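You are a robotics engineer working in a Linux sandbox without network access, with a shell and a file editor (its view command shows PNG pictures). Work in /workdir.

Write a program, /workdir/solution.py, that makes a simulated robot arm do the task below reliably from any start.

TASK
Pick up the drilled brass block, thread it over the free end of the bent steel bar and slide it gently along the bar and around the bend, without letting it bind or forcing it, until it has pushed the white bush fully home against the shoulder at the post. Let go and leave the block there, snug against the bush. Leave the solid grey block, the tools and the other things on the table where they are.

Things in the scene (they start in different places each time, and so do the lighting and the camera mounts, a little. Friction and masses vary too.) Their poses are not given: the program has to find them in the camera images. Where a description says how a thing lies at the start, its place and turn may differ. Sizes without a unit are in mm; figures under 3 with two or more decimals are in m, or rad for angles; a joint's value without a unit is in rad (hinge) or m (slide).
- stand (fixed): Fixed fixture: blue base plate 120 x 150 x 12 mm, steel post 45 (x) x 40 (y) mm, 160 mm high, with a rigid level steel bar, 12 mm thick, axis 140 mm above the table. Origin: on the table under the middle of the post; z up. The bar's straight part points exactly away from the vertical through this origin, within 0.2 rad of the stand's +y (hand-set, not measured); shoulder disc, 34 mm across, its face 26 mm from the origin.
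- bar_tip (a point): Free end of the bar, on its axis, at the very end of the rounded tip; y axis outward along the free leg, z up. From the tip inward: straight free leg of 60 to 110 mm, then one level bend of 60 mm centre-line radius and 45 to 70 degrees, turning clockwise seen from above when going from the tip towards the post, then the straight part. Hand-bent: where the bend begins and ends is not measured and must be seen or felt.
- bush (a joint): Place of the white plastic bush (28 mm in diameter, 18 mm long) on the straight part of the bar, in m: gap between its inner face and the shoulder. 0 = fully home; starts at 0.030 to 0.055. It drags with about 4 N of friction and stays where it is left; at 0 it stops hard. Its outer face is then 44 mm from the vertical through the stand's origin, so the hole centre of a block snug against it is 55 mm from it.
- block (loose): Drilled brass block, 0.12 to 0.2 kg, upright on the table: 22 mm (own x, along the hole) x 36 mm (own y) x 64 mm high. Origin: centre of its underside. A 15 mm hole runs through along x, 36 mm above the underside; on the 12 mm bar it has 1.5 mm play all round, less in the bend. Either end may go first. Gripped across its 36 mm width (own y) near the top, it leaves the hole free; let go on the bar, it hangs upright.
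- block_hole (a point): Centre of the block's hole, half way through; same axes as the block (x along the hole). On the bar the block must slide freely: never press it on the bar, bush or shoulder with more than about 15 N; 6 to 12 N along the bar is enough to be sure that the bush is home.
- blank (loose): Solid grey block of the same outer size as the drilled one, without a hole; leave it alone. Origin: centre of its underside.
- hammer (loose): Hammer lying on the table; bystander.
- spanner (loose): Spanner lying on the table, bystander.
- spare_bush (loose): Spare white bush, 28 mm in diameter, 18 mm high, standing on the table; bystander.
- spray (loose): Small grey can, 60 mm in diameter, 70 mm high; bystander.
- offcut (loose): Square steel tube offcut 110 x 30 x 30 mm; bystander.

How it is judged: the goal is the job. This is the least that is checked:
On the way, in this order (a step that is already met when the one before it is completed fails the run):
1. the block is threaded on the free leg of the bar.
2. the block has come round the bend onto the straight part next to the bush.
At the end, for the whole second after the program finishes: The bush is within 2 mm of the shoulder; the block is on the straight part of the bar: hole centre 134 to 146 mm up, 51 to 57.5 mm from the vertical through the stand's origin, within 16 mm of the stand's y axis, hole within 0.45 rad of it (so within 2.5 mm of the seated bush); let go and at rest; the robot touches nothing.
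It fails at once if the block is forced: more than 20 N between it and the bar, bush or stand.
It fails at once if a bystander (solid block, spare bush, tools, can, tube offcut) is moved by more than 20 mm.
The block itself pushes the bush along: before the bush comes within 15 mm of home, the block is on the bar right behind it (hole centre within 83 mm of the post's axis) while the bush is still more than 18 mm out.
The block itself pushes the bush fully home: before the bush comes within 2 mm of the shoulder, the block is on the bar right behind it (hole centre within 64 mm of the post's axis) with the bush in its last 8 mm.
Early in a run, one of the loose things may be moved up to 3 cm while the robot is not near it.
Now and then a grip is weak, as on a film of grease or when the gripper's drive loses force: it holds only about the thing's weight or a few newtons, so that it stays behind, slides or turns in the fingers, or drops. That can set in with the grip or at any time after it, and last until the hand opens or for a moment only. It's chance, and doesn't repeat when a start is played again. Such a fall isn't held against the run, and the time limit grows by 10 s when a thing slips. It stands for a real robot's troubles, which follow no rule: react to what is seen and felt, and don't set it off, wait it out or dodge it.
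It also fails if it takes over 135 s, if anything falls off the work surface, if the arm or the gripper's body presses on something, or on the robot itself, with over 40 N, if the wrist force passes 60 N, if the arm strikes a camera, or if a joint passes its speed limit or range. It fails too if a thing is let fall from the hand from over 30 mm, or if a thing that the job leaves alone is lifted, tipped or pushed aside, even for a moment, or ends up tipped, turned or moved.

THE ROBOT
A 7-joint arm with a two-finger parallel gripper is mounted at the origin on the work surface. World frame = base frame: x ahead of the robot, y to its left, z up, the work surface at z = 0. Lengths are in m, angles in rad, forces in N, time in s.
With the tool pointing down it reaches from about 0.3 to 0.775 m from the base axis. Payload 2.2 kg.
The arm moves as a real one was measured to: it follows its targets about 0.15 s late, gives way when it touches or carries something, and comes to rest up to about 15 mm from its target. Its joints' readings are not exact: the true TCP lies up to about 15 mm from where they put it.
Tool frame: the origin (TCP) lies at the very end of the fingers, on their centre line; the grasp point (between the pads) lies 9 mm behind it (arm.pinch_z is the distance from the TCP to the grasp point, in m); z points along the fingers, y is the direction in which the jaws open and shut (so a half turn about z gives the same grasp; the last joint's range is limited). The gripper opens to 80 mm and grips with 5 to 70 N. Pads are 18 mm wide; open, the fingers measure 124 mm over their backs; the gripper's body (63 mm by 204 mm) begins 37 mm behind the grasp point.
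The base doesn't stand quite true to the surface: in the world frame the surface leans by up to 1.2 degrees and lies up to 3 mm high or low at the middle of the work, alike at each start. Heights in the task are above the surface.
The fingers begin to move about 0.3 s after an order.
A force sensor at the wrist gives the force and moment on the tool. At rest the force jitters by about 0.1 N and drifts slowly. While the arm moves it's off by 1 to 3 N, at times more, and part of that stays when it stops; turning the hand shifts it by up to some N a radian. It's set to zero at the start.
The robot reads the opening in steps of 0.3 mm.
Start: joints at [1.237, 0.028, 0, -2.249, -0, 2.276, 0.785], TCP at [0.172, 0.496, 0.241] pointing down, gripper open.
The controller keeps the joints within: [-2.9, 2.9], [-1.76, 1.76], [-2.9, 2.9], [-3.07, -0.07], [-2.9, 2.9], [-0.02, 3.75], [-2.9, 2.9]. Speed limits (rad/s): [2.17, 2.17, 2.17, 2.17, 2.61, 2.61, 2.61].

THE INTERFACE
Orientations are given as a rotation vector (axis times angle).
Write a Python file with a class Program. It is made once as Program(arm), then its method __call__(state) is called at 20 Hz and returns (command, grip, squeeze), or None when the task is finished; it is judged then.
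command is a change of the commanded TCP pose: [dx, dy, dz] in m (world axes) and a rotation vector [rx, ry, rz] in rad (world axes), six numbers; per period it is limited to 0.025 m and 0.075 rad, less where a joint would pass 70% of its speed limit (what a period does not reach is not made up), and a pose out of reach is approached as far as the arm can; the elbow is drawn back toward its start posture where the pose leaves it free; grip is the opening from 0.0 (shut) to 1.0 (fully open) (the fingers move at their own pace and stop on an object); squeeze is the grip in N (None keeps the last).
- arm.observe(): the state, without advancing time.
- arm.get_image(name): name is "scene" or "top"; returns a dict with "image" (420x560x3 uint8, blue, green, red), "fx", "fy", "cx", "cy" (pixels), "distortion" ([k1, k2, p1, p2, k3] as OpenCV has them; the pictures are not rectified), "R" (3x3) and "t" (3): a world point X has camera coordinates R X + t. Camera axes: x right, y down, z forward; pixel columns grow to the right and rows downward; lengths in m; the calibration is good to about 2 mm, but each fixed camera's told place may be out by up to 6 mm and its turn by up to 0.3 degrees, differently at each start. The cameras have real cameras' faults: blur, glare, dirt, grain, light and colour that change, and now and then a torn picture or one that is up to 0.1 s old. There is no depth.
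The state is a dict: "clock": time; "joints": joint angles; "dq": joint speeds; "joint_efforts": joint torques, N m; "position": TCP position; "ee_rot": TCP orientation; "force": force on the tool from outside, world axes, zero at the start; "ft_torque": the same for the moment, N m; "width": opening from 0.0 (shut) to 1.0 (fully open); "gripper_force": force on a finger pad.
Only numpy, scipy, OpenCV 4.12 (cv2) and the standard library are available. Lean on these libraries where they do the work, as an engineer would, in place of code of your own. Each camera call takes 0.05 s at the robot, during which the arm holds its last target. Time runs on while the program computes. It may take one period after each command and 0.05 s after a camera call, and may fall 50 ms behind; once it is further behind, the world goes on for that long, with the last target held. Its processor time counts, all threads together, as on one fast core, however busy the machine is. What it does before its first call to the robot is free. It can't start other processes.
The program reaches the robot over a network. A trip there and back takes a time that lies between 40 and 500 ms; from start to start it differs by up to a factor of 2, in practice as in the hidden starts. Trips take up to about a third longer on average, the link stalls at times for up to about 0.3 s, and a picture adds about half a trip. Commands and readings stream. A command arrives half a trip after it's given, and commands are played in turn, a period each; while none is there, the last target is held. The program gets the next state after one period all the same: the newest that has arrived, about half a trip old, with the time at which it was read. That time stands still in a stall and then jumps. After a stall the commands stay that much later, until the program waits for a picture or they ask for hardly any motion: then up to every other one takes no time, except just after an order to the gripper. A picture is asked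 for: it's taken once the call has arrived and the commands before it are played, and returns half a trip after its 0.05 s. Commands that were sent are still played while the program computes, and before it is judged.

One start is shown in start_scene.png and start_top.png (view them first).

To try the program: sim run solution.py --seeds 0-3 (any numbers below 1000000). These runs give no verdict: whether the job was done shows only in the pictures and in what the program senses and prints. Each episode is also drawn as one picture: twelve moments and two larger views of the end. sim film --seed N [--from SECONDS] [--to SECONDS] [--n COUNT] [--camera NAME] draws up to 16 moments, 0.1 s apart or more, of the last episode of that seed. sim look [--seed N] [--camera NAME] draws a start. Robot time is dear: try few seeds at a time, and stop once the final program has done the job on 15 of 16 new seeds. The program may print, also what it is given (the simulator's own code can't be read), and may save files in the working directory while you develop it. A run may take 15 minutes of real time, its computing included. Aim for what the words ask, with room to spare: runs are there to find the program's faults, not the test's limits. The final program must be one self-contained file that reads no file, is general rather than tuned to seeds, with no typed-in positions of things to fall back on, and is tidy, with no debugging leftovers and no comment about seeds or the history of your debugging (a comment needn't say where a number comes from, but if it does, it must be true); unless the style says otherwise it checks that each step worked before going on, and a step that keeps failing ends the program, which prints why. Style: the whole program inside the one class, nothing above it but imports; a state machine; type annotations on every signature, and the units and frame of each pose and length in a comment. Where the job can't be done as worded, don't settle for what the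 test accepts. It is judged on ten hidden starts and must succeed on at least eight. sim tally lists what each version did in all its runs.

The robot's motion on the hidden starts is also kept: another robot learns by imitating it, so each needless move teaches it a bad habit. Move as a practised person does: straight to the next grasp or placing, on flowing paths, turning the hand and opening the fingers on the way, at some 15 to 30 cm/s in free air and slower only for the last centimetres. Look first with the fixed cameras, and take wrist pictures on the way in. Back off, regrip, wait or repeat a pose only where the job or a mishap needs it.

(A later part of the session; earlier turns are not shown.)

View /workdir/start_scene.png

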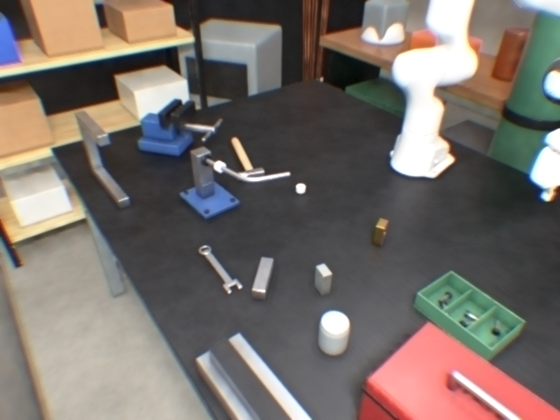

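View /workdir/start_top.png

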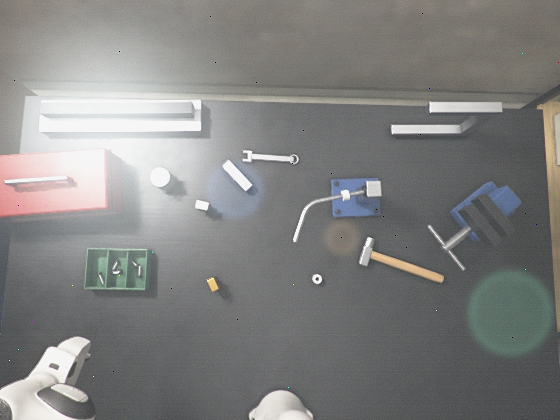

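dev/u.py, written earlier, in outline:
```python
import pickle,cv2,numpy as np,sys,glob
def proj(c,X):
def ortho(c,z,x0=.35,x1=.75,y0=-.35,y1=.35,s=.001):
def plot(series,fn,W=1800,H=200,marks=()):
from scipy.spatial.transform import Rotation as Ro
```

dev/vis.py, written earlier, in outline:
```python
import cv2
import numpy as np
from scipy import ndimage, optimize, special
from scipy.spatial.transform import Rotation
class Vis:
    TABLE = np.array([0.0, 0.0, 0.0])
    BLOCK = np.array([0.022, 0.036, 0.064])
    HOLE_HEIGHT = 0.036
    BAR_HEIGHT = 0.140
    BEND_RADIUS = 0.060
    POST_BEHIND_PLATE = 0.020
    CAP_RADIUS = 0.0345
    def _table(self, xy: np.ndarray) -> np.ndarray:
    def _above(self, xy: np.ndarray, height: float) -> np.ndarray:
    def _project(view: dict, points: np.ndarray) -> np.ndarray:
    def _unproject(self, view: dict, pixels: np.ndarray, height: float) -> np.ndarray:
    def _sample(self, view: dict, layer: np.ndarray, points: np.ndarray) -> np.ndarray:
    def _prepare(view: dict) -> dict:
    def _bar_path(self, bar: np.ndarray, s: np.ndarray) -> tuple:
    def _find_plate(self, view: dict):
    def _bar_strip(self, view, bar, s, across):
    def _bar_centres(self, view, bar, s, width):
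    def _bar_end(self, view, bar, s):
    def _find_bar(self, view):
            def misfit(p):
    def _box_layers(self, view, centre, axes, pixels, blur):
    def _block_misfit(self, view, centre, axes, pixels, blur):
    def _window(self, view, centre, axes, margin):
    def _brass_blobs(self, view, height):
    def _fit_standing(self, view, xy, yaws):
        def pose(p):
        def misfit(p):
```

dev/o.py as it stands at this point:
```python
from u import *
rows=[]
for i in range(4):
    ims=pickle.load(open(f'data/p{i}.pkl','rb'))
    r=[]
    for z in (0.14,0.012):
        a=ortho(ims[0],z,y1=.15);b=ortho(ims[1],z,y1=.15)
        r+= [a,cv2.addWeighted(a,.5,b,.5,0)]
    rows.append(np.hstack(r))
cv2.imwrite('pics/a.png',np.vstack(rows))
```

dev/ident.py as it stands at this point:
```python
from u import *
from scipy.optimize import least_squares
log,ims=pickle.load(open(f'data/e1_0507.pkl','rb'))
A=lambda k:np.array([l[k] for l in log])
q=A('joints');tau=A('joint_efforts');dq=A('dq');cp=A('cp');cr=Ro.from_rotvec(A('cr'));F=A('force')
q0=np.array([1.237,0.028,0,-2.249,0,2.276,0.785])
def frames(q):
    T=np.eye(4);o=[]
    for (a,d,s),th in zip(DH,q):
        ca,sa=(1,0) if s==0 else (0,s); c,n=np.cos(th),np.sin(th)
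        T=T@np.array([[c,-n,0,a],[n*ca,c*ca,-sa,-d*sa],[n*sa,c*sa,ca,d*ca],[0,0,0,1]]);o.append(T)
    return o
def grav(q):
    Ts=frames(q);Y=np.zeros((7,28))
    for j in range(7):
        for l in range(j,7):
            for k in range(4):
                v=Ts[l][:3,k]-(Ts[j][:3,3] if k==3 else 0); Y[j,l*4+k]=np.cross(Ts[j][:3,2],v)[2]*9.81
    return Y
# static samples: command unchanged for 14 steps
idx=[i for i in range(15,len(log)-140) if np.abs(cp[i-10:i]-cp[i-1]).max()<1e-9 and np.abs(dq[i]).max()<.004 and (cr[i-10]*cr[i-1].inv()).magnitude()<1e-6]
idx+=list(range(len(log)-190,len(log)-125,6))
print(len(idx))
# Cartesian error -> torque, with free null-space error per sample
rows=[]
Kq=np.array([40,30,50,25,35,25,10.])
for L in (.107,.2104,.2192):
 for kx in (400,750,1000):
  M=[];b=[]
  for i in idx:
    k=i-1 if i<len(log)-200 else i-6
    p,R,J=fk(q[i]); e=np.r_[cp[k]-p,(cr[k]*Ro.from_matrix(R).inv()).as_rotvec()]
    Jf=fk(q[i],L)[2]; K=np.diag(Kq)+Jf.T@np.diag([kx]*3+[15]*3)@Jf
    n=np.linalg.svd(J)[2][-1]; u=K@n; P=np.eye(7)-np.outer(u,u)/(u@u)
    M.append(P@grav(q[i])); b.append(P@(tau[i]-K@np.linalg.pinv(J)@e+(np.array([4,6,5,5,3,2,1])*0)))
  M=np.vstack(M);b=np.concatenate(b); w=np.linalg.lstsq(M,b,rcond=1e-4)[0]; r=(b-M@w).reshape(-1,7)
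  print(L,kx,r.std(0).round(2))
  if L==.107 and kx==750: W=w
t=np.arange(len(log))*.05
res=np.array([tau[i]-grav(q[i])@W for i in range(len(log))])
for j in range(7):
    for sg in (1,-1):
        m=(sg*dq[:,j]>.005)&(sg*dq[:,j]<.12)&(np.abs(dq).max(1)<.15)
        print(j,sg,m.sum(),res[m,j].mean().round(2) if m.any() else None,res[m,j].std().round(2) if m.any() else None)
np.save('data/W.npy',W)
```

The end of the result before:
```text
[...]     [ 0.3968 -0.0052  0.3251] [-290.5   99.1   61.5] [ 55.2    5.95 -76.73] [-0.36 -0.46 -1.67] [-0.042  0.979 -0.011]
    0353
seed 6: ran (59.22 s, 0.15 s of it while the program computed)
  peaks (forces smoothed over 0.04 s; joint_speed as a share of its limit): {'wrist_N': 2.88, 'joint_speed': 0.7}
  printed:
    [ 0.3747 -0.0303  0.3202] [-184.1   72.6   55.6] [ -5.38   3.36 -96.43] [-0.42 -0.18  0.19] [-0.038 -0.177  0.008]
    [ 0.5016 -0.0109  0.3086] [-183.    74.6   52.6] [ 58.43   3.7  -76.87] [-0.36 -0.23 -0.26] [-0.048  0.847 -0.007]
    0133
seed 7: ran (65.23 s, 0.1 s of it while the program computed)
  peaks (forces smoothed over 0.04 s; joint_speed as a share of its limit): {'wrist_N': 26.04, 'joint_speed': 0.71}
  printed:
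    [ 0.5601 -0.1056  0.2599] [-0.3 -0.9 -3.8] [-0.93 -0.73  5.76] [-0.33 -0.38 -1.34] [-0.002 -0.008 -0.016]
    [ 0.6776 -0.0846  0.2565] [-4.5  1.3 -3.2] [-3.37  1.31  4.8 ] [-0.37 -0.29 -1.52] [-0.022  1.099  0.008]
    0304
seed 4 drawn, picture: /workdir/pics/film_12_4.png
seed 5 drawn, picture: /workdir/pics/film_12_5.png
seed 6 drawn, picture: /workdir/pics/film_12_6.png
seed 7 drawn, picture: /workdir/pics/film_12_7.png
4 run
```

```bash
cd /workdir; cat > dev/v4.py <<'E'
from u import *
rows=[]
for f in ['0364','0353','0133','0304']:
    log,ims=pickle.load(open(f'data/e3_{f}.pkl','rb'))
    r=[]
    for k in range(1,len(ims)//2):
        c=ims[2*k+1]; st=c['st']; R=Ro.from_rotvec(st['ee_rot']).as_matrix()
        ctr=proj(c,st['position']+R[:,2]*.01); S=220/60
        r.append(cv2.warpAffine(c['image'],np.array([[S,0,110-S*ctr[0]],[0,S,110-S*ctr[1]]]),(220,220),flags=cv2.INTER_CUBIC))
        cv2.putText(r[-1],'%d w%.1f'%(k,st['width']*80),(2,12),0,.45,(0,0,255))
    r.append(r[0]*0)
    rows+= [np.hstack(r[:9]),np.hstack(r[9:])]
    print([round(float(l['gripper_force']),1) for l in log[::25]])
    print([round(float(np.linalg.norm(l['force'])),1) for l in log[::25]])
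cv2.imwrite('pics/a.png',np.vstack(rows))
E
python3 dev/v4.py
```

View /workdir/pics/a.png

```text
[0.0, 0.0, 0.0, 0.0, 0.0, 0.0, 0.0, 0.0, 0.0, 0.0, 0.0, 0.0, 0.0, 0.0, 0.0, 0.0, 0.0, 0.0, 0.0, 0.0, 0.0, 0.0, 0.0, 0.0, 0.0, 0.0, 0.0, 0.0, 0.0, 0.0, 0.0, 0.0, 0.0, 0.0, 0.0, 0.0]
[0.0, 1.4, 1.1, 0.9, 0.8, 0.6, 1.0, 1.9, 0.5, 0.5, 0.7, 1.7, 0.6, 1.1, 1.1, 0.5, 1.5, 1.2, 0.5, 0.4, 2.4, 0.6, 1.6, 0.3, 0.6, 0.3, 0.8, 0.6, 2.2, 1.1, 1.2, 0.4, 1.1, 0.5, 0.3, 0.6]
[0.0, 0.0, 0.0, 0.0, 0.0, 54.2, 54.1, 54.1, 54.1, 54.1, 54.1, 54.1, 54.1, 54.1, 54.1, 54.1, 54.1, 54.1, 54.1, 54.1, 54.0, 54.1, 54.1, 54.2, 54.2, 54.2, 54.1, 54.1, 54.1, 54.1, 54.1, 54.1, 54.1, 54.0, 54.0, 54.1]
[0.0, 1.0, 1.2, 0.6, 0.4, 1.2, 1.0, 2.2, 1.7, 2.5, 1.5, 1.2, 1.6, 2.1, 1.7, 1.4, 1.7, 1.8, 1.8, 1.5, 2.0, 1.5, 2.9, 1.8, 1.9, 1.9, 2.3, 1.5, 2.0, 1.6, 1.6, 1.9, 1.7, 1.5, 1.5, 2.4]
[0.0, 0.0, 0.0, 0.0, 0.0, 0.0, 0.0, 0.0, 0.0, 0.0, 0.0, 0.0, 0.0, 0.0, 0.0, 0.0, 0.0, 0.0, 0.0, 0.0, 0.0, 0.0, 0.0, 0.0, 0.0, 0.0, 0.0, 0.0, 0.0, 0.0, 0.0, 0.0, 0.0, 0.0, 0.0]
[0.0, 0.5, 0.9, 1.0, 0.7, 0.7, 1.1, 0.5, 0.6, 0.6, 1.7, 1.0, 0.9, 1.5, 1.1, 0.8, 1.2, 0.5, 1.2, 1.2, 0.7, 0.5, 0.5, 1.6, 0.5, 0.4, 1.5, 0.5, 1.0, 1.1, 0.4, 0.4, 0.8, 2.0, 0.6]
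[0.0, 0.0, 0.0, 0.0, 0.0, 59.3, 59.3, 59.3, 59.3, 59.3, 59.3, 59.3, 59.3, 59.3, 59.3, 59.3, 59.3, 59.3, 59.3, 59.3, 59.3, 59.3, 59.3, 59.3, 59.3, 59.3, 59.3, 59.3, 59.3, 59.3, 59.3, 59.3, 59.3, 59.3, 59.3]
[0.0, 1.7, 0.6, 1.2, 0.3, 1.8, 1.0, 1.6, 1.5, 1.6, 1.4, 1.5, 1.2, 0.9, 1.4, 1.4, 1.4, 1.3, 2.4, 1.3, 1.6, 1.6, 1.7, 2.0, 1.6, 1.1, 1.3, 1.7, 1.3, 1.7, 1.7, 1.5, 1.7, 1.3, 2.6]
```

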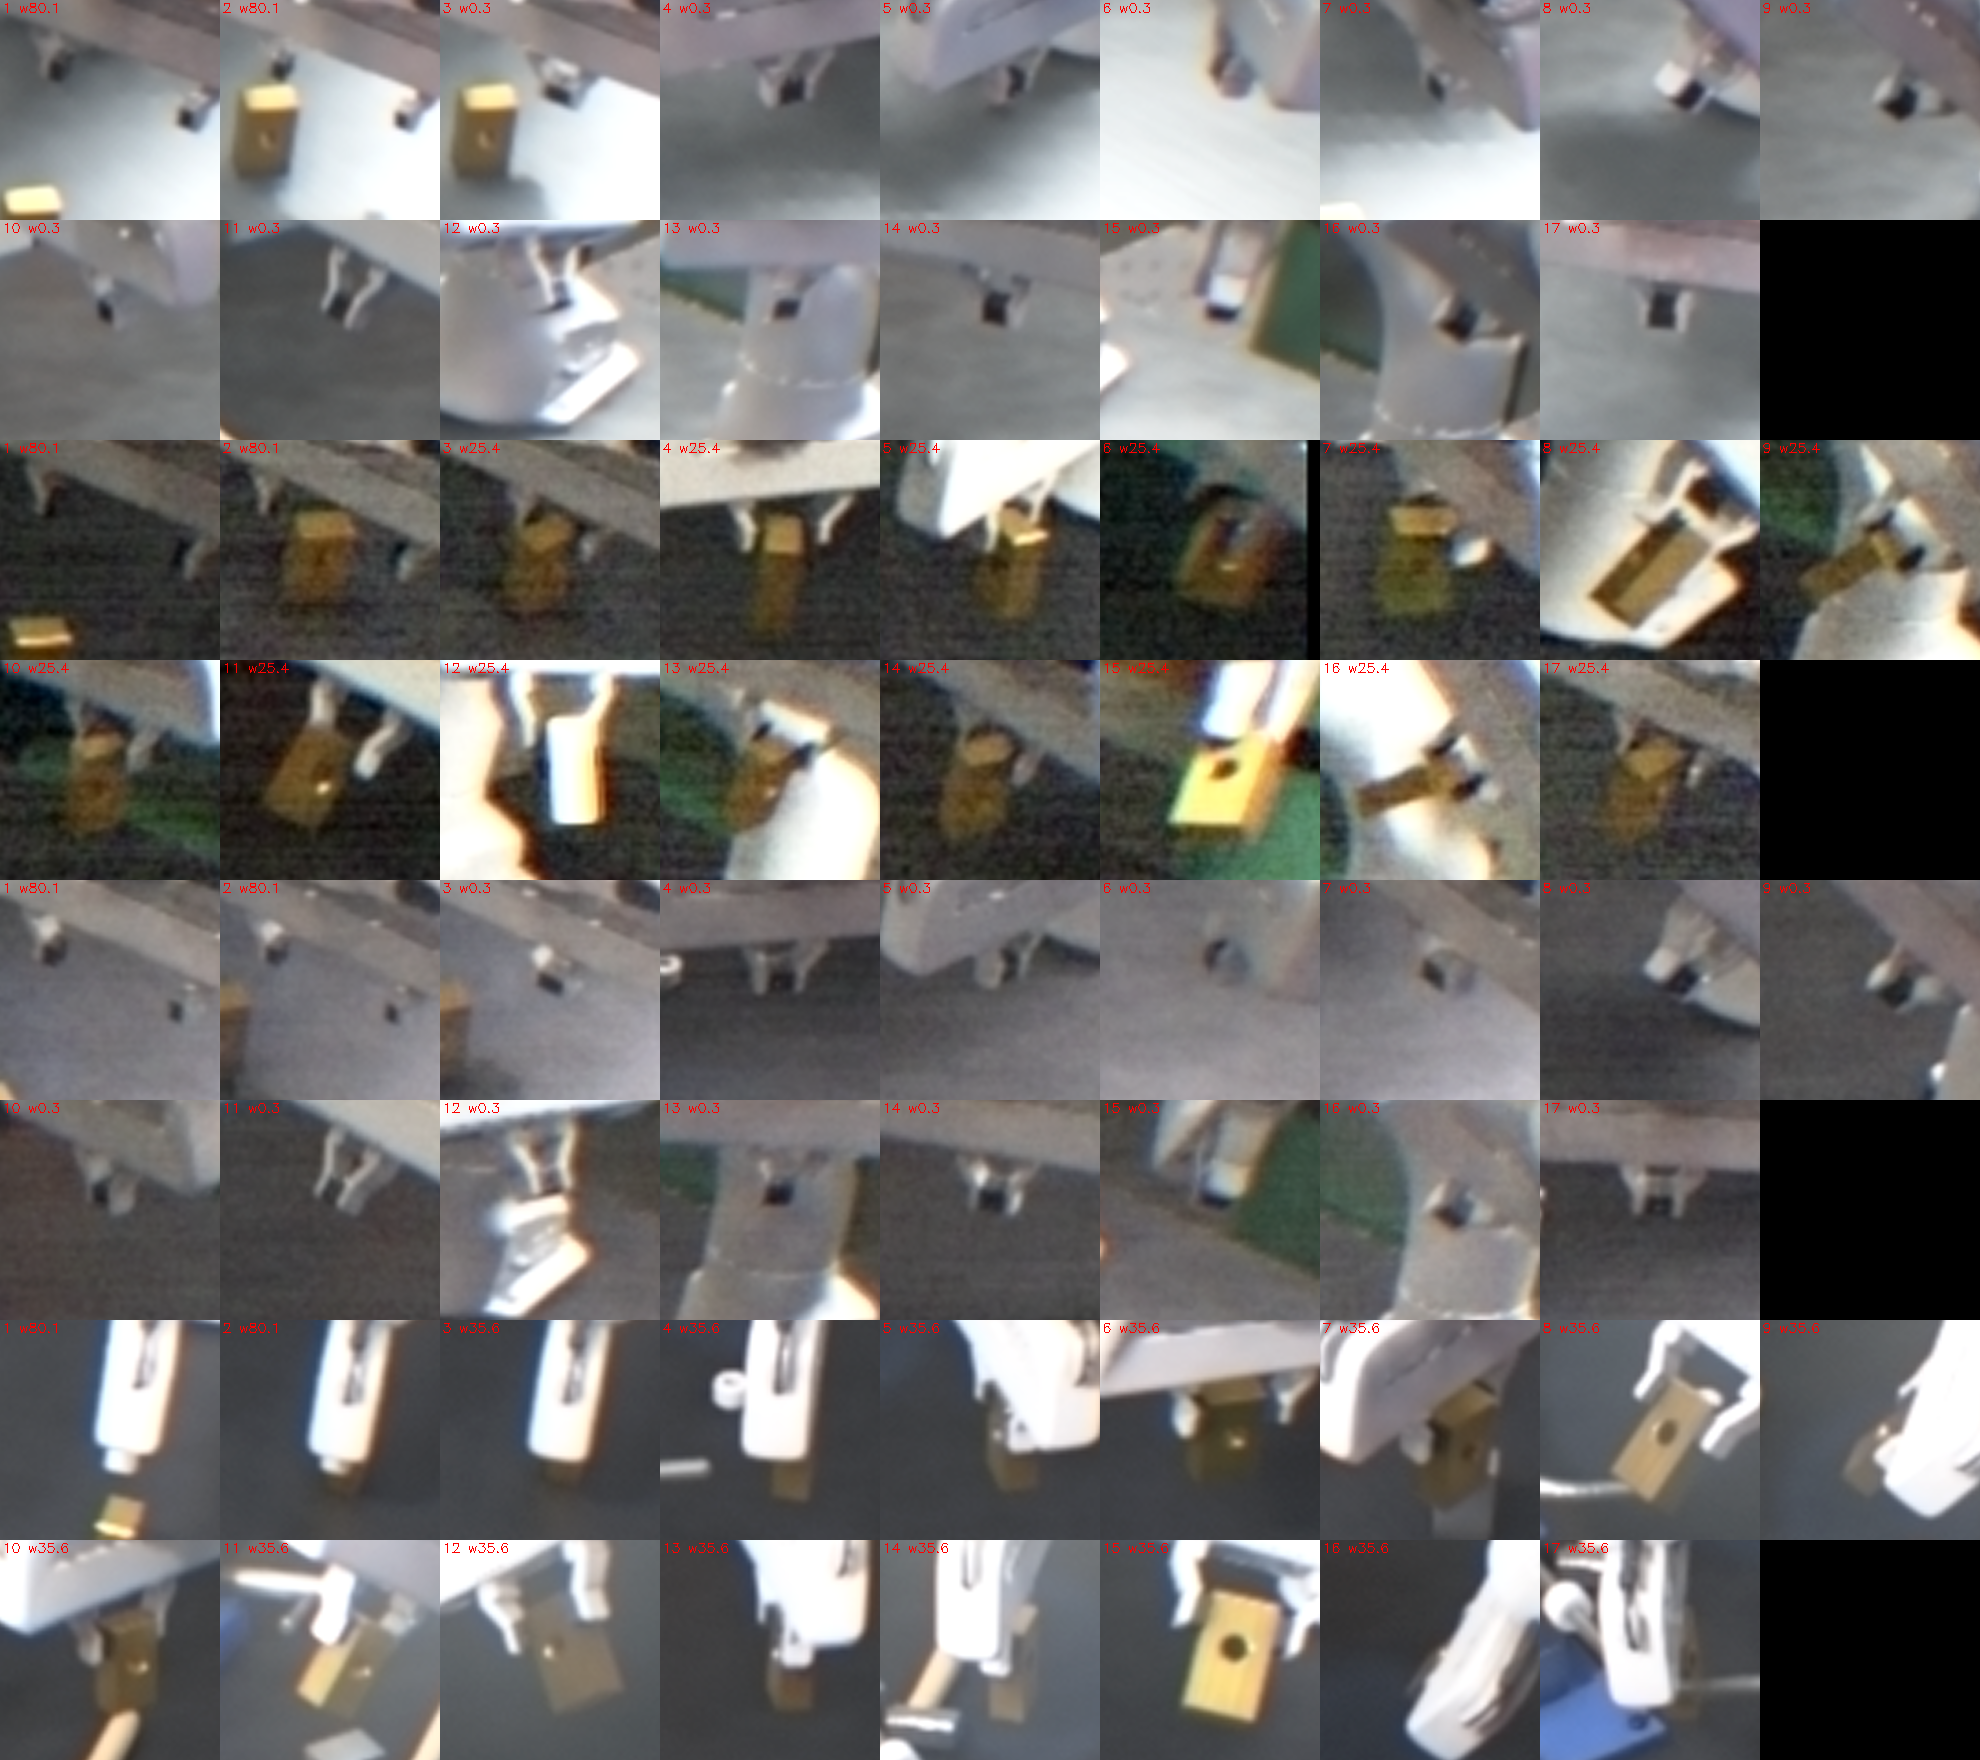

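```bash
cd /workdir; cat >> dev/vis.py <<'E'

    def _hand_mask(self, view, tcp, axes, gap, margin=2):
        mask = np.zeros(view["grey"].shape, np.uint8)
        parts = [([-0.023, 0.023], [-0.102, 0.102], [-0.11, -0.046])]
        for side in (-1, 1):
            parts.append(([-0.010, 0.010], side * (gap / 2 + np.array([0, 0.012])), [-0.02, 0]))
            parts.append(([-0.010, 0.010], side * (gap / 2 + np.array([0, 0.022])), [-0.05, -0.02]))
        for part in parts:
            corners = tcp + np.array(np.meshgrid(*part)).reshape(3, -1).T @ axes.T
            cv2.fillConvexPoly(mask, cv2.convexHull(np.int32(np.round(self._project(view, corners)))), 1)
        return cv2.dilate(mask, cv2.getStructuringElement(cv2.MORPH_ELLIPSE, (2 * margin + 1,) * 2))

    def _fit_held(self, view, centre, axes, hidden):
        def misfit(p):
            return self._block_misfit(view, centre + p[:2] @ view["R"][:2], axes, pixels, p[2:]) / 5
        p = np.array([0, 0, 2.0, 1.0])
        for margin in (7, 4):
            pixels = np.argwhere(self._window(view, centre + p[:2] @ view["R"][:2], axes, margin) > hidden)[:, ::-1]
            if len(pixels) < 60: return None
            fit = optimize.least_squares(misfit, p, loss="soft_l1", x_scale=[0.002, 0.002, 0.3, 0.3], max_nfev=20, ftol=1e-4,
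                 bounds=([-.03, -.03, .6, .5], [.03, .03, 4, 2.0]))
            p = fit.x
        return centre + p[:2] @ view["R"][:2], fit
E
cat > dev/cal.py <<'E'
from u import *
from vis import Vis
from scipy.optimize import least_squares
np.set_printoptions(precision=2,suppress=True,linewidth=200)
v=Vis(); v.CAP_RADIUS=.0325
runs={}
for f in sorted(glob.glob('data/e[123]_*.pkl')):
    log,ims=pickle.load(open(f,'rb')); key=f[-8:-4]
    runs.setdefault(key,[]).extend([dict(v._prepare(c),f=f) for c in ims])
keys=list(runs); touch=[]
for f in ['data/e2_0277.pkl','data/e1_0277.pkl']:
    log=pickle.load(open(f,'rb'))[0]; on=False
    for l in log:
        if l['force'][2]>3.5 and not on: touch.append(l['joints'])
        on=l['force'][2]>3.5 or (on and l['force'][2]>1)
print(len(touch))
def unpack(x): return x[:7],x[7],x[8:11],x[11:14],x[14:].reshape(-1,2,6)
def cam(c,e):
    dR=Ro.from_rotvec(e[3:]).as_matrix(); eye=-c['R'].T@c['t']+e[:3]; R=c['R']@dR.T
    return dict(c,R=R,t=-R@eye)
x=np.zeros(14+12*len(keys)); x[7]=.287; x[11:14]=[0,0,.014]
for it in range(3):
    dq,H,tab,inh,E=unpack(x); obs=[]; tiles=[]
    for i,k in enumerate(keys):
        for c in runs[k]:
            j=c['name']=='scene'; cc=cam(c,E[i,int(j)]); q=c['st']['joints']; p,R,_=fk(q+dq)
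            eye=-c['R'].T@c['t']; ctr=p-R[:,2]*H; u=proj(cc,ctr); d=(eye-ctr)/np.linalg.norm(eye-ctr)
            if 25<u[0]<535 and 25<u[1]<395 and -d@R[:,2]>.7:
                o,s,fr=v._find_cap(cc,ctr,R)
                if fr>.85: obs.append(('cap',i,int(j),c,q,proj(cc,o)))
            if j and k=='0304' and .4<c['st']['width']<.5:
                if it==0: p=p+[-.004,.009,0]
                r=v._fit_held(cc,p+R@inh,R,v._hand_mask(cc,p,R,.036))
                if r: obs.append(('blk',i,1,c,q,proj(cc,r[0])))
            if j and c['st']['width']<.02 and it>0 and 'e3' in c['f']:
                g=cv2.GaussianBlur(c['grey'],(0,0),1.5)-cv2.GaussianBlur(c['grey'],(0,0),4); u=proj(cc,p-R[:,2]*.009); a,b=np.int32(u)-6
                w=g[b:b+13,a:a+13]
                if w.shape==(13,13) and abs(d@R[:,1])<.3 and w.min()<-8:
                    w=np.maximum(w.min()*.6-w,0); obs.append(('pad',i,1,c,q,np.array([a+(w.sum(0)*np.arange(13)).sum()/w.sum(),b+(w.sum(1)*np.arange(13)).sum()/w.sum()])))
    def res(x,raw=False):
        dq,H,tab,inh,E=unpack(x); r=[]
        for kind,i,j,c,q,u in obs:
            p,R,_=fk(q+dq); X=p+R@{'cap':[0,0,-H],'blk':inh,'pad':[0,0,-.009]}[kind]
            r.append((proj(cam(c,E[i,j]),X)-u)/{'cap':.25,'blk':.4,'pad':.8}[kind])
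        t=[]
        for q in touch:
            p,R,_=fk(q+dq); t.append((p[2]-.008*abs(R[2,0])-tab@[1,p[0]-.55,p[1]])/.0002)
        if raw: return np.array(r),np.array(t)
        return np.r_[np.ravel(r),t,dq/.015,(E/([.003]*3+[.0025]*3)).ravel(),inh[1]/.0005,tab/[.003,.02,.02]]
    f=least_squares(res,x,loss='soft_l1',x_scale=.01,max_nfev=25); x=f.x
    sd=np.sqrt(np.diag(np.linalg.inv(f.jac.T@f.jac)))
    print('mrad',x[:14]*1e3,'\n sd ',sd[:14]*1e3); r,t=res(x,True); print(t*.2)
    for kind in('cap','blk','pad'):
        m=[o[0]==kind for o in obs]
        if any(m): print(kind,sum(m),np.median(np.abs(r[m]),0),r[m].std(0))
print(unpack(x)[4].reshape(-1,12)*1e3)
print(r[[o[0]=='blk' for o in obs]].T*.4)
for q in touch: 
    a,b=fk(q+x[:7]),fk(q); print(b[0],(a[0]-b[0])*1e3,np.degrees(Ro.from_matrix(a[1]@b[1].T).as_rotvec()))
np.save('data/cal.npy',x)
E
time python3 dev/cal.py
```

```text
9
mrad [  1.12  10.66   5.35  -1.3   14.44   9.93   2.13 288.71  -0.21  11.74  10.26  -5.06  -1.14  13.92] 
 sd  [ 1.84  1.1   1.73  1.01  3.56  3.16 15.22  0.65  0.57  1.08  0.53  0.73  0.76  1.67]
[-0.02 -0.03  0.05  0.01  0.06 -0.08 -0.05  0.02  0.04]
cap 70 [0.47 0.27] [1.21 0.74]
blk 15 [0.66 1.03] [2.35 5.87]
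mrad [  1.89  10.96   5.15  -1.18  14.88  10.17   2.38 288.84  -0.33  11.52  10.23  -5.35  -2.03  14.36] 
 sd  [ 1.79  1.08  1.69  0.96  3.65  3.49 15.28  0.64  0.58  1.07  0.53  0.88  1.01  2.07]
[-0.02 -0.03  0.05  0.01  0.06 -0.08 -0.04  0.02  0.04]
cap 71 [0.39 0.29] [1.23 0.68]
blk 15 [0.98 1.35] [ 5.76 12.26]
pad 6 [0.4  0.38] [0.59 0.84]
mrad [  1.32  10.97   5.24  -1.3   14.37  11.91   1.94 288.52  -0.22  11.43  10.22  -4.79  -0.95  15.92] 
 sd  [ 1.83  1.07  1.72  1.01  3.67  3.34 15.17  0.65  0.56  1.07  0.53  0.79  0.77  2.09]
[-0.02 -0.03  0.05  0.01  0.06 -0.08 -0.05  0.02  0.05]
cap 70 [0.45 0.14] [1.23 0.69]
blk 15 [0.75 1.06] [ 2.46 11.06]
pad 6 [0.43 0.49] [0.6 0.9]
[[-2.7   0.06 -2.25 -1.55  2.73 -1.02  0.    0.   -0.    0.    0.    0.  ]
 [-4.16 -1.12 -1.33 -0.7   0.05  3.11  0.    0.   -0.    0.    0.    0.  ]
 [ 2.06 -4.72  0.66 -3.   -1.97 -0.94 -0.    0.   -0.    0.   -0.   -0.  ]
 [ 1.29 -1.43  0.28  2.19 -1.74 -2.61 -1.11 -0.33  1.7  -0.95  0.92 -0.67]
 [ 4.09 -0.38  1.09  2.39  1.13 -1.59 11.02  3.73 -0.17 -0.82 -1.1   0.65]
 [ 1.79 -0.07  1.79 -0.91  1.    4.77 -0.   -0.    0.   -0.    0.    0.  ]
 [ 1.08 -1.43  3.07  0.96 -2.86  3.75  0.71  0.12 -1.46  0.7  -0.52  0.37]]
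[[  1.28  -0.06  -0.18   0.16   1.29   0.04  -0.68  -1.2   -0.04   0.04  -0.3    0.78  -0.26   2.45  -1.62]
 [-10.39  -0.24   0.17   1.8    0.91  -0.26  -0.15  -7.82   0.42  -0.24   0.34  -0.29   0.99   0.78 -12.89]]
[0.35 0.25 0.  ] [-2.79  0.7  -3.98] [ 0.12  0.11 -0.57]
[0.5  0.22 0.01] [-3.13  2.81 -5.36] [ 0.38  0.18 -0.55]
[0.69 0.32 0.01] [-3.8   4.84 -7.97] [ 0.82  0.4  -0.4 ]
[0.57 0.12 0.01] [-2.54  3.86 -5.93] [ 0.47  0.12 -0.54]
[ 0.73 -0.02  0.01] [-1.38  5.87 -7.66] [ 0.84 -0.   -0.44]
[ 0.73 -0.02  0.01] [-1.38  5.88 -7.65] [ 0.84 -0.   -0.44]
[0.42 0.1  0.  ] [-2.34  2.35 -3.94] [ 0.28  0.09 -0.58]
[ 0.36 -0.14 -0.  ] [-1.21  2.21 -3.45] [ 0.08 -0.01 -0.58]
[0.33 0.1  0.  ] [-2.15  0.77 -2.94] [ 0.06  0.04 -0.57]

real	0m35.427s
user	0m43.639s
sys	0m1.187s
```

```bash
cd /workdir; cat > dev/surro.py <<'E'
from u import *
Kq=np.array([40,30,50,25,35,25,10.]);Dq=np.array([4,6,5,5,3,2,1.]);q0=np.array([1.237,0.028,0,-2.249,0,2.276,0.785])
class Arm:
    def __init__(s,q,f,kn=.02,visc=0): s.q=q.copy(); s.qd=q.copy(); s.f=f; s.kn=kn; s.v=np.zeros(7); s.visc=visc
    def step(s,p,r,F=np.zeros(6),n=3):
        P,R,J=fk(s.qd); Ji=np.linalg.pinv(J); old=s.qd.copy()
        s.qd=s.qd+s.kn*(np.eye(7)-Ji@J)@(q0-s.qd)
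        for _ in range(2):
            P,R,J=fk(s.qd); s.qd=s.qd+Ji@np.r_[p-P,(r*Ro.from_matrix(R).inv()).as_rotvec()]
        Jf=fk(s.q,.107)[2]; J=fk(s.q)[2]; K=np.diag(Kq)+Jf.T@np.diag([750]*3+[15]*3)@Jf; D=np.diag(Dq+s.visc)+Jf.T@np.diag([37]*3+[2]*3)@Jf
        dt=.05/n
        for i in range(n):
            A=D+K*dt*.5; b=K@(old+(s.qd-old)*(i+.5)/n-s.q)+J.T@F; v=s.v
            for _ in range(8):
                for j in range(7):
                    t=b[j]-A[j]@v+A[j,j]*v[j]; v[j]=np.sign(t)*max(abs(t)-s.f[j],0)/A[j,j]
            s.q=s.q+v*dt
        return s.q
if __name__=='__main__':
    from scipy.optimize import least_squares
    log,ims=pickle.load(open(f'data/e1_0507.pkl','rb')); log=log[280:890]
    A=lambda k:np.array([l[k] for l in log]); q=A('joints');cp=A('cp');cr=Ro.from_rotvec(A('cr'));pos=A('position');rot=Ro.from_rotvec(A('ee_rot'))
    def res(x):
        a=Arm(q[0],x[:7],x[7]); Q=np.array([a.step(cp[i],cr[i],n=1).copy() for i in range(len(log))])
        o=[]
        for i in range(65,len(log),3):
            if 455<i<505: continue
            k=i-x[8]; qq=Q[int(k)]+(k%1)*(Q[int(k)+1]-Q[int(k)]); p,R,_=fk(qq)
            o.append(np.r_[(p-pos[i])*1e3,np.degrees((Ro.from_matrix(R)*rot[i].inv()).as_rotvec())*3,(qq[2]-q[i,2])*30])
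        return np.ravel(o)
    f=least_squares(res,[.85,1.1,.9,.9,.7,.9,.5,.02,5.5],diff_step=.03,x_scale=[1]*7+[.02,5],loss='soft_l1',max_nfev=10)
    print(f.x.round(3),f.fun.reshape(-1,7).std(0).round(2))
E
python3 dev/surro.py &
python3 - <<'E'
s=open('dev/cal.py').read()
s=s.replace("    def res(x,raw=False):","""    v.TABLE=tab.copy(); stat=[]
    for i,k in enumerate(keys):
        t,sc=cam(runs[k][0],E[i,0]),cam(runs[k][1],E[i,1])
        bar=v._find_bar(t); b=v._fit_standing(t,v._brass_blobs(t,.055)[0][2][:2],np.arange(6)*np.pi/6)[0]
        X=v._above(b[:2],.032); g=min((o[2] for o in v._brass_blobs(sc,.035)),key=lambda o:np.linalg.norm(o-X))
        b2=v._fit_standing(sc,g[:2],[b[2]])[0]
        stat.append((i,.032,proj(t,X),proj(sc,v._above(b2[:2],.032))))
        end=bar[3]+bar[4]*.06+bar[5]; sb=bar.copy()
        for _ in range(4):
            ss=np.arange(.115,end-.01,.002); cen,w=v._bar_centres(sc,sb,ss,.016); pts,h=v._bar_path(sb,ss); N=np.c_[-np.sin(h),np.cos(h)]
            d=((cen-pts)[:,:2]*N).sum(1); e=v._bar_end(sc,sb,np.arange(end-.04,end+.03,.0005))-end
            sb[:2]+=least_squares(lambda z:np.r_[w*(N@z-d),3*(z@[np.cos(h[-1]),np.sin(h[-1])]-e)]/.001,[0,0],loss='soft_l1').x
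        stat.append((i,.14,proj(t,v._bar_path(bar,np.array([end-.04]))[0][0]),proj(sc,v._bar_path(sb,np.array([end-.04]))[0][0])))
    def res(x,raw=False):""")
s=s.replace("        if raw: return","""        v.TABLE=tab; sr=[(proj(cam(runs[keys[i]][1],E[i,1]),v._unproject(cam(runs[keys[i]][0],E[i,0]),a,h)[0])-b)/.35 for i,h,a,b in stat]
        if raw: print('static px',np.array(sr).reshape(-1,4)*.35)
        if raw: return""").replace("np.ravel(r),t,","np.ravel(r),t,np.ravel(sr),").replace("loss='soft_l1',x_scale=.01","loss='cauchy' if it else 'soft_l1',f_scale=2,x_scale=.01").replace("x=np.zeros(14+12*len(keys)); x[7]=.287; x[11:14]=[0,0,.014]","x=np.load('data/cal.npy')").replace('range(3):','range(1,3):').replace("data/cal.npy',x","data/cal2.npy',x")
open('dev/cal2.py','w').write(s)
E
python3 dev/cal2.py | tail -34; wait
```

```text
cap 70 [0.43 0.26] [1.31 0.73]
blk 15 [0.86 1.7 ] [ 5.2  11.25]
pad 6 [0.48 0.8 ] [0.65 0.84]
mrad [  1.66  10.33   5.33  -1.2   13.72   9.23   2.11 288.83  -0.03  12.18  10.13  -4.92  -0.63  12.09] 
 sd  [ 1.57  0.98  1.48  0.9   2.88  2.3  15.08  0.65  0.5   1.    0.52  0.71  0.59  0.97]
static px [[-0.01 -0.38 -0.    0.32]
 [-0.01 -0.29 -0.06  0.54]
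 [-1.82  7.27  0.32 -0.12]
 [-0.19 10.18  0.29  1.02]
 [-0.3  -1.49  0.2   0.3 ]
 [ 0.26 -0.41 -0.18  0.49]
 [-0.42 -0.23  0.28  0.32]]
[ 0.02 -0.02  0.08 -0.    0.02 -0.12 -0.05 -0.01  0.03]
cap 70 [0.41 0.35] [1.27 0.7 ]
blk 15 [0.78 0.93] [7.14 8.92]
pad 6 [0.48 0.84] [0.66 0.86]
[[-3.52 -0.46 -1.66 -0.69  1.64 -0.41 -1.8  -8.38  0.41 -0.71  0.65  0.62]
 [-4.48 -1.02 -1.06 -0.43 -0.53  3.65  1.32 -1.59 -3.03  1.3  -1.84  1.63]
 [ 1.84 -5.1   1.25 -2.28 -2.32 -0.49 -2.03 -1.11  0.46 -1.46  0.27 -1.08]
 [ 1.46 -0.82  0.81  1.68 -1.54 -2.29 -0.83  0.03  1.56 -0.05  0.93 -0.81]
 [ 3.81 -0.62  1.84  3.06  0.79 -1.44  3.76 -0.81 -2.04 -0.26 -0.32  2.87]
 [ 1.41 -0.46  1.43 -0.07  0.62  4.77 -0.3   2.19 -0.56  2.04  1.93  0.09]
 [ 1.09 -1.7   3.75  1.56 -2.77  3.68 -0.97 -1.97 -4.33  1.13 -0.21  0.44]]
[[  0.82  -0.31  -0.1    0.31   0.94  -0.05  -0.3    7.06  -0.15  -0.41  -0.2    0.14  -0.26   2.73   9.4 ]
 [ -3.09  -0.13   0.31   2.51   1.66  -0.29  -0.09 -11.82   0.04  -0.34  -0.05  -0.68   0.59   0.37  -7.33]]
[0.35 0.25 0.  ] [-3.21  0.74 -3.92] [ 0.06  0.21 -0.52]
[0.5  0.22 0.01] [-3.54  2.92 -5.22] [ 0.33  0.28 -0.5 ]
[0.69 0.32 0.01] [-4.22  4.91 -7.67] [ 0.76  0.49 -0.37]
[0.57 0.12 0.01] [-2.92  4.07 -5.75] [ 0.45  0.22 -0.49]
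[ 0.73 -0.02  0.01] [-1.72  6.13 -7.37] [ 0.82  0.11 -0.4 ]
[ 0.73 -0.02  0.01] [-1.72  6.14 -7.36] [ 0.82  0.11 -0.4 ]
[0.42 0.1  0.  ] [-2.7   2.47 -3.86] [ 0.24  0.2  -0.52]
[ 0.36 -0.14 -0.  ] [-1.4   2.57 -3.42] [ 0.13  0.09 -0.52]
[0.33 0.1  0.  ] [-2.52  0.88 -2.93] [ 0.03  0.15 -0.52]
[8.130e-01 8.780e-01 1.228e+00 9.390e-01 3.910e-01 9.510e-01 4.850e-01
 1.000e-03 7.015e+00] [0.55 0.98 0.53 0.13 0.17 0.38 0.55]
```

```bash
cd /workdir; cat > dev/t2.py <<'E'
from u import *
from vis import Vis
np.set_printoptions(precision=2,suppress=True,linewidth=200)
v=Vis(); v.TABLE=np.array([0,.0122,.0101]); T=[]
def tile(c,ctr,R,extra=None):
    u=proj(c,ctr); S=5.5; M=np.array([[S,0,110-S*u[0]],[0,S,110-S*u[1]]]); col=c['colour']
    y=col[...,2]*.6+col[...,1]*.4-col[...,0]; o=[]
    for im in (np.clip(255*(col/255).clip(0)**.7,0,255).astype(np.uint8),cv2.cvtColor(np.clip(y*2+50,0,255).astype(np.uint8),8)):
        im=cv2.warpAffine(im,M,(220,220),flags=cv2.INTER_CUBIC)
        for p in proj(c,ctr+(np.array(np.meshgrid(*[[-.5,.5]]*3)).reshape(3,-1).T*v.BLOCK)@R.T): cv2.circle(im,tuple(np.int32(np.round((p-u)*S+110))),2,(255,0,255),-1)
        o.append(im)
    return np.vstack(o)
for f in sorted(glob.glob('data/e[13]_*.pkl'))+['data/p3.pkl']:
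    ims=pickle.load(open(f,'rb')); ims=ims[1] if len(ims)==2 else ims
    t,sc=v._prepare(ims[0]),v._prepare(ims[1])
    b=v._fit_standing(t,v._brass_blobs(t,.055)[0][2][:2],np.arange(6)*np.pi/6)[0]
    X=v._above(b[:2],.032); g=min((o[2] for o in v._brass_blobs(sc,.035)),key=lambda o:np.linalg.norm(o-X))
    b2=v._fit_standing(sc,g[:2],[b[2]])[0]; print(f,b,b2,(g-X)*1e3)
    T.append(np.vstack([tile(c,v._above(x[:2],.032),Ro.from_euler('z',x[2]).as_matrix()) for c,x in((t,b),(sc,b2))]))
cv2.imwrite('pics/a.png',np.hstack(T))
E
python3 dev/t2.py
```

View /workdir/pics/a.png

```text
data/e1_0138.pkl [0.64 0.3  2.11 0.93 0.41] [0.64 0.31 2.14 4.   0.94] [-3.96  3.6   2.99]
data/e1_0277.pkl [0.63 0.23 0.96 1.01 0.44] [0.62 0.22 0.9  3.79 1.28] [-11.66  -1.57   2.84]
data/e1_0507.pkl [0.44 0.22 0.52 0.74 0.42] [0.42 0.2  0.59 3.54 2.08] [ -3.73 -15.65   2.8 ]
data/e3_0133.pkl [0.55 0.23 1.24 0.84 0.44] [0.53 0.2  1.18 4.   2.5 ] [ -6.6  -11.2    2.81]
data/e3_0304.pkl [0.39 0.23 2.09 0.78 0.41] [0.39 0.23 2.1  3.78 1.72] [-9.28  1.26  2.9 ]
data/e3_0353.pkl [0.45 0.23 1.05 0.75 0.48] [0.46 0.23 0.93 3.81 1.72] [ 1.62 -2.6   2.99]
data/e3_0364.pkl [0.47 0.26 1.03 0.89 0.44] [0.47 0.26 1.05 3.02 0.84] [-5.43 -7.04  2.86]
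data/p3.pkl [0.69 0.2  1.87 0.81 0.44] [0.69 0.21 1.89 2.53 0.91] [2.61 5.28 3.09]
```

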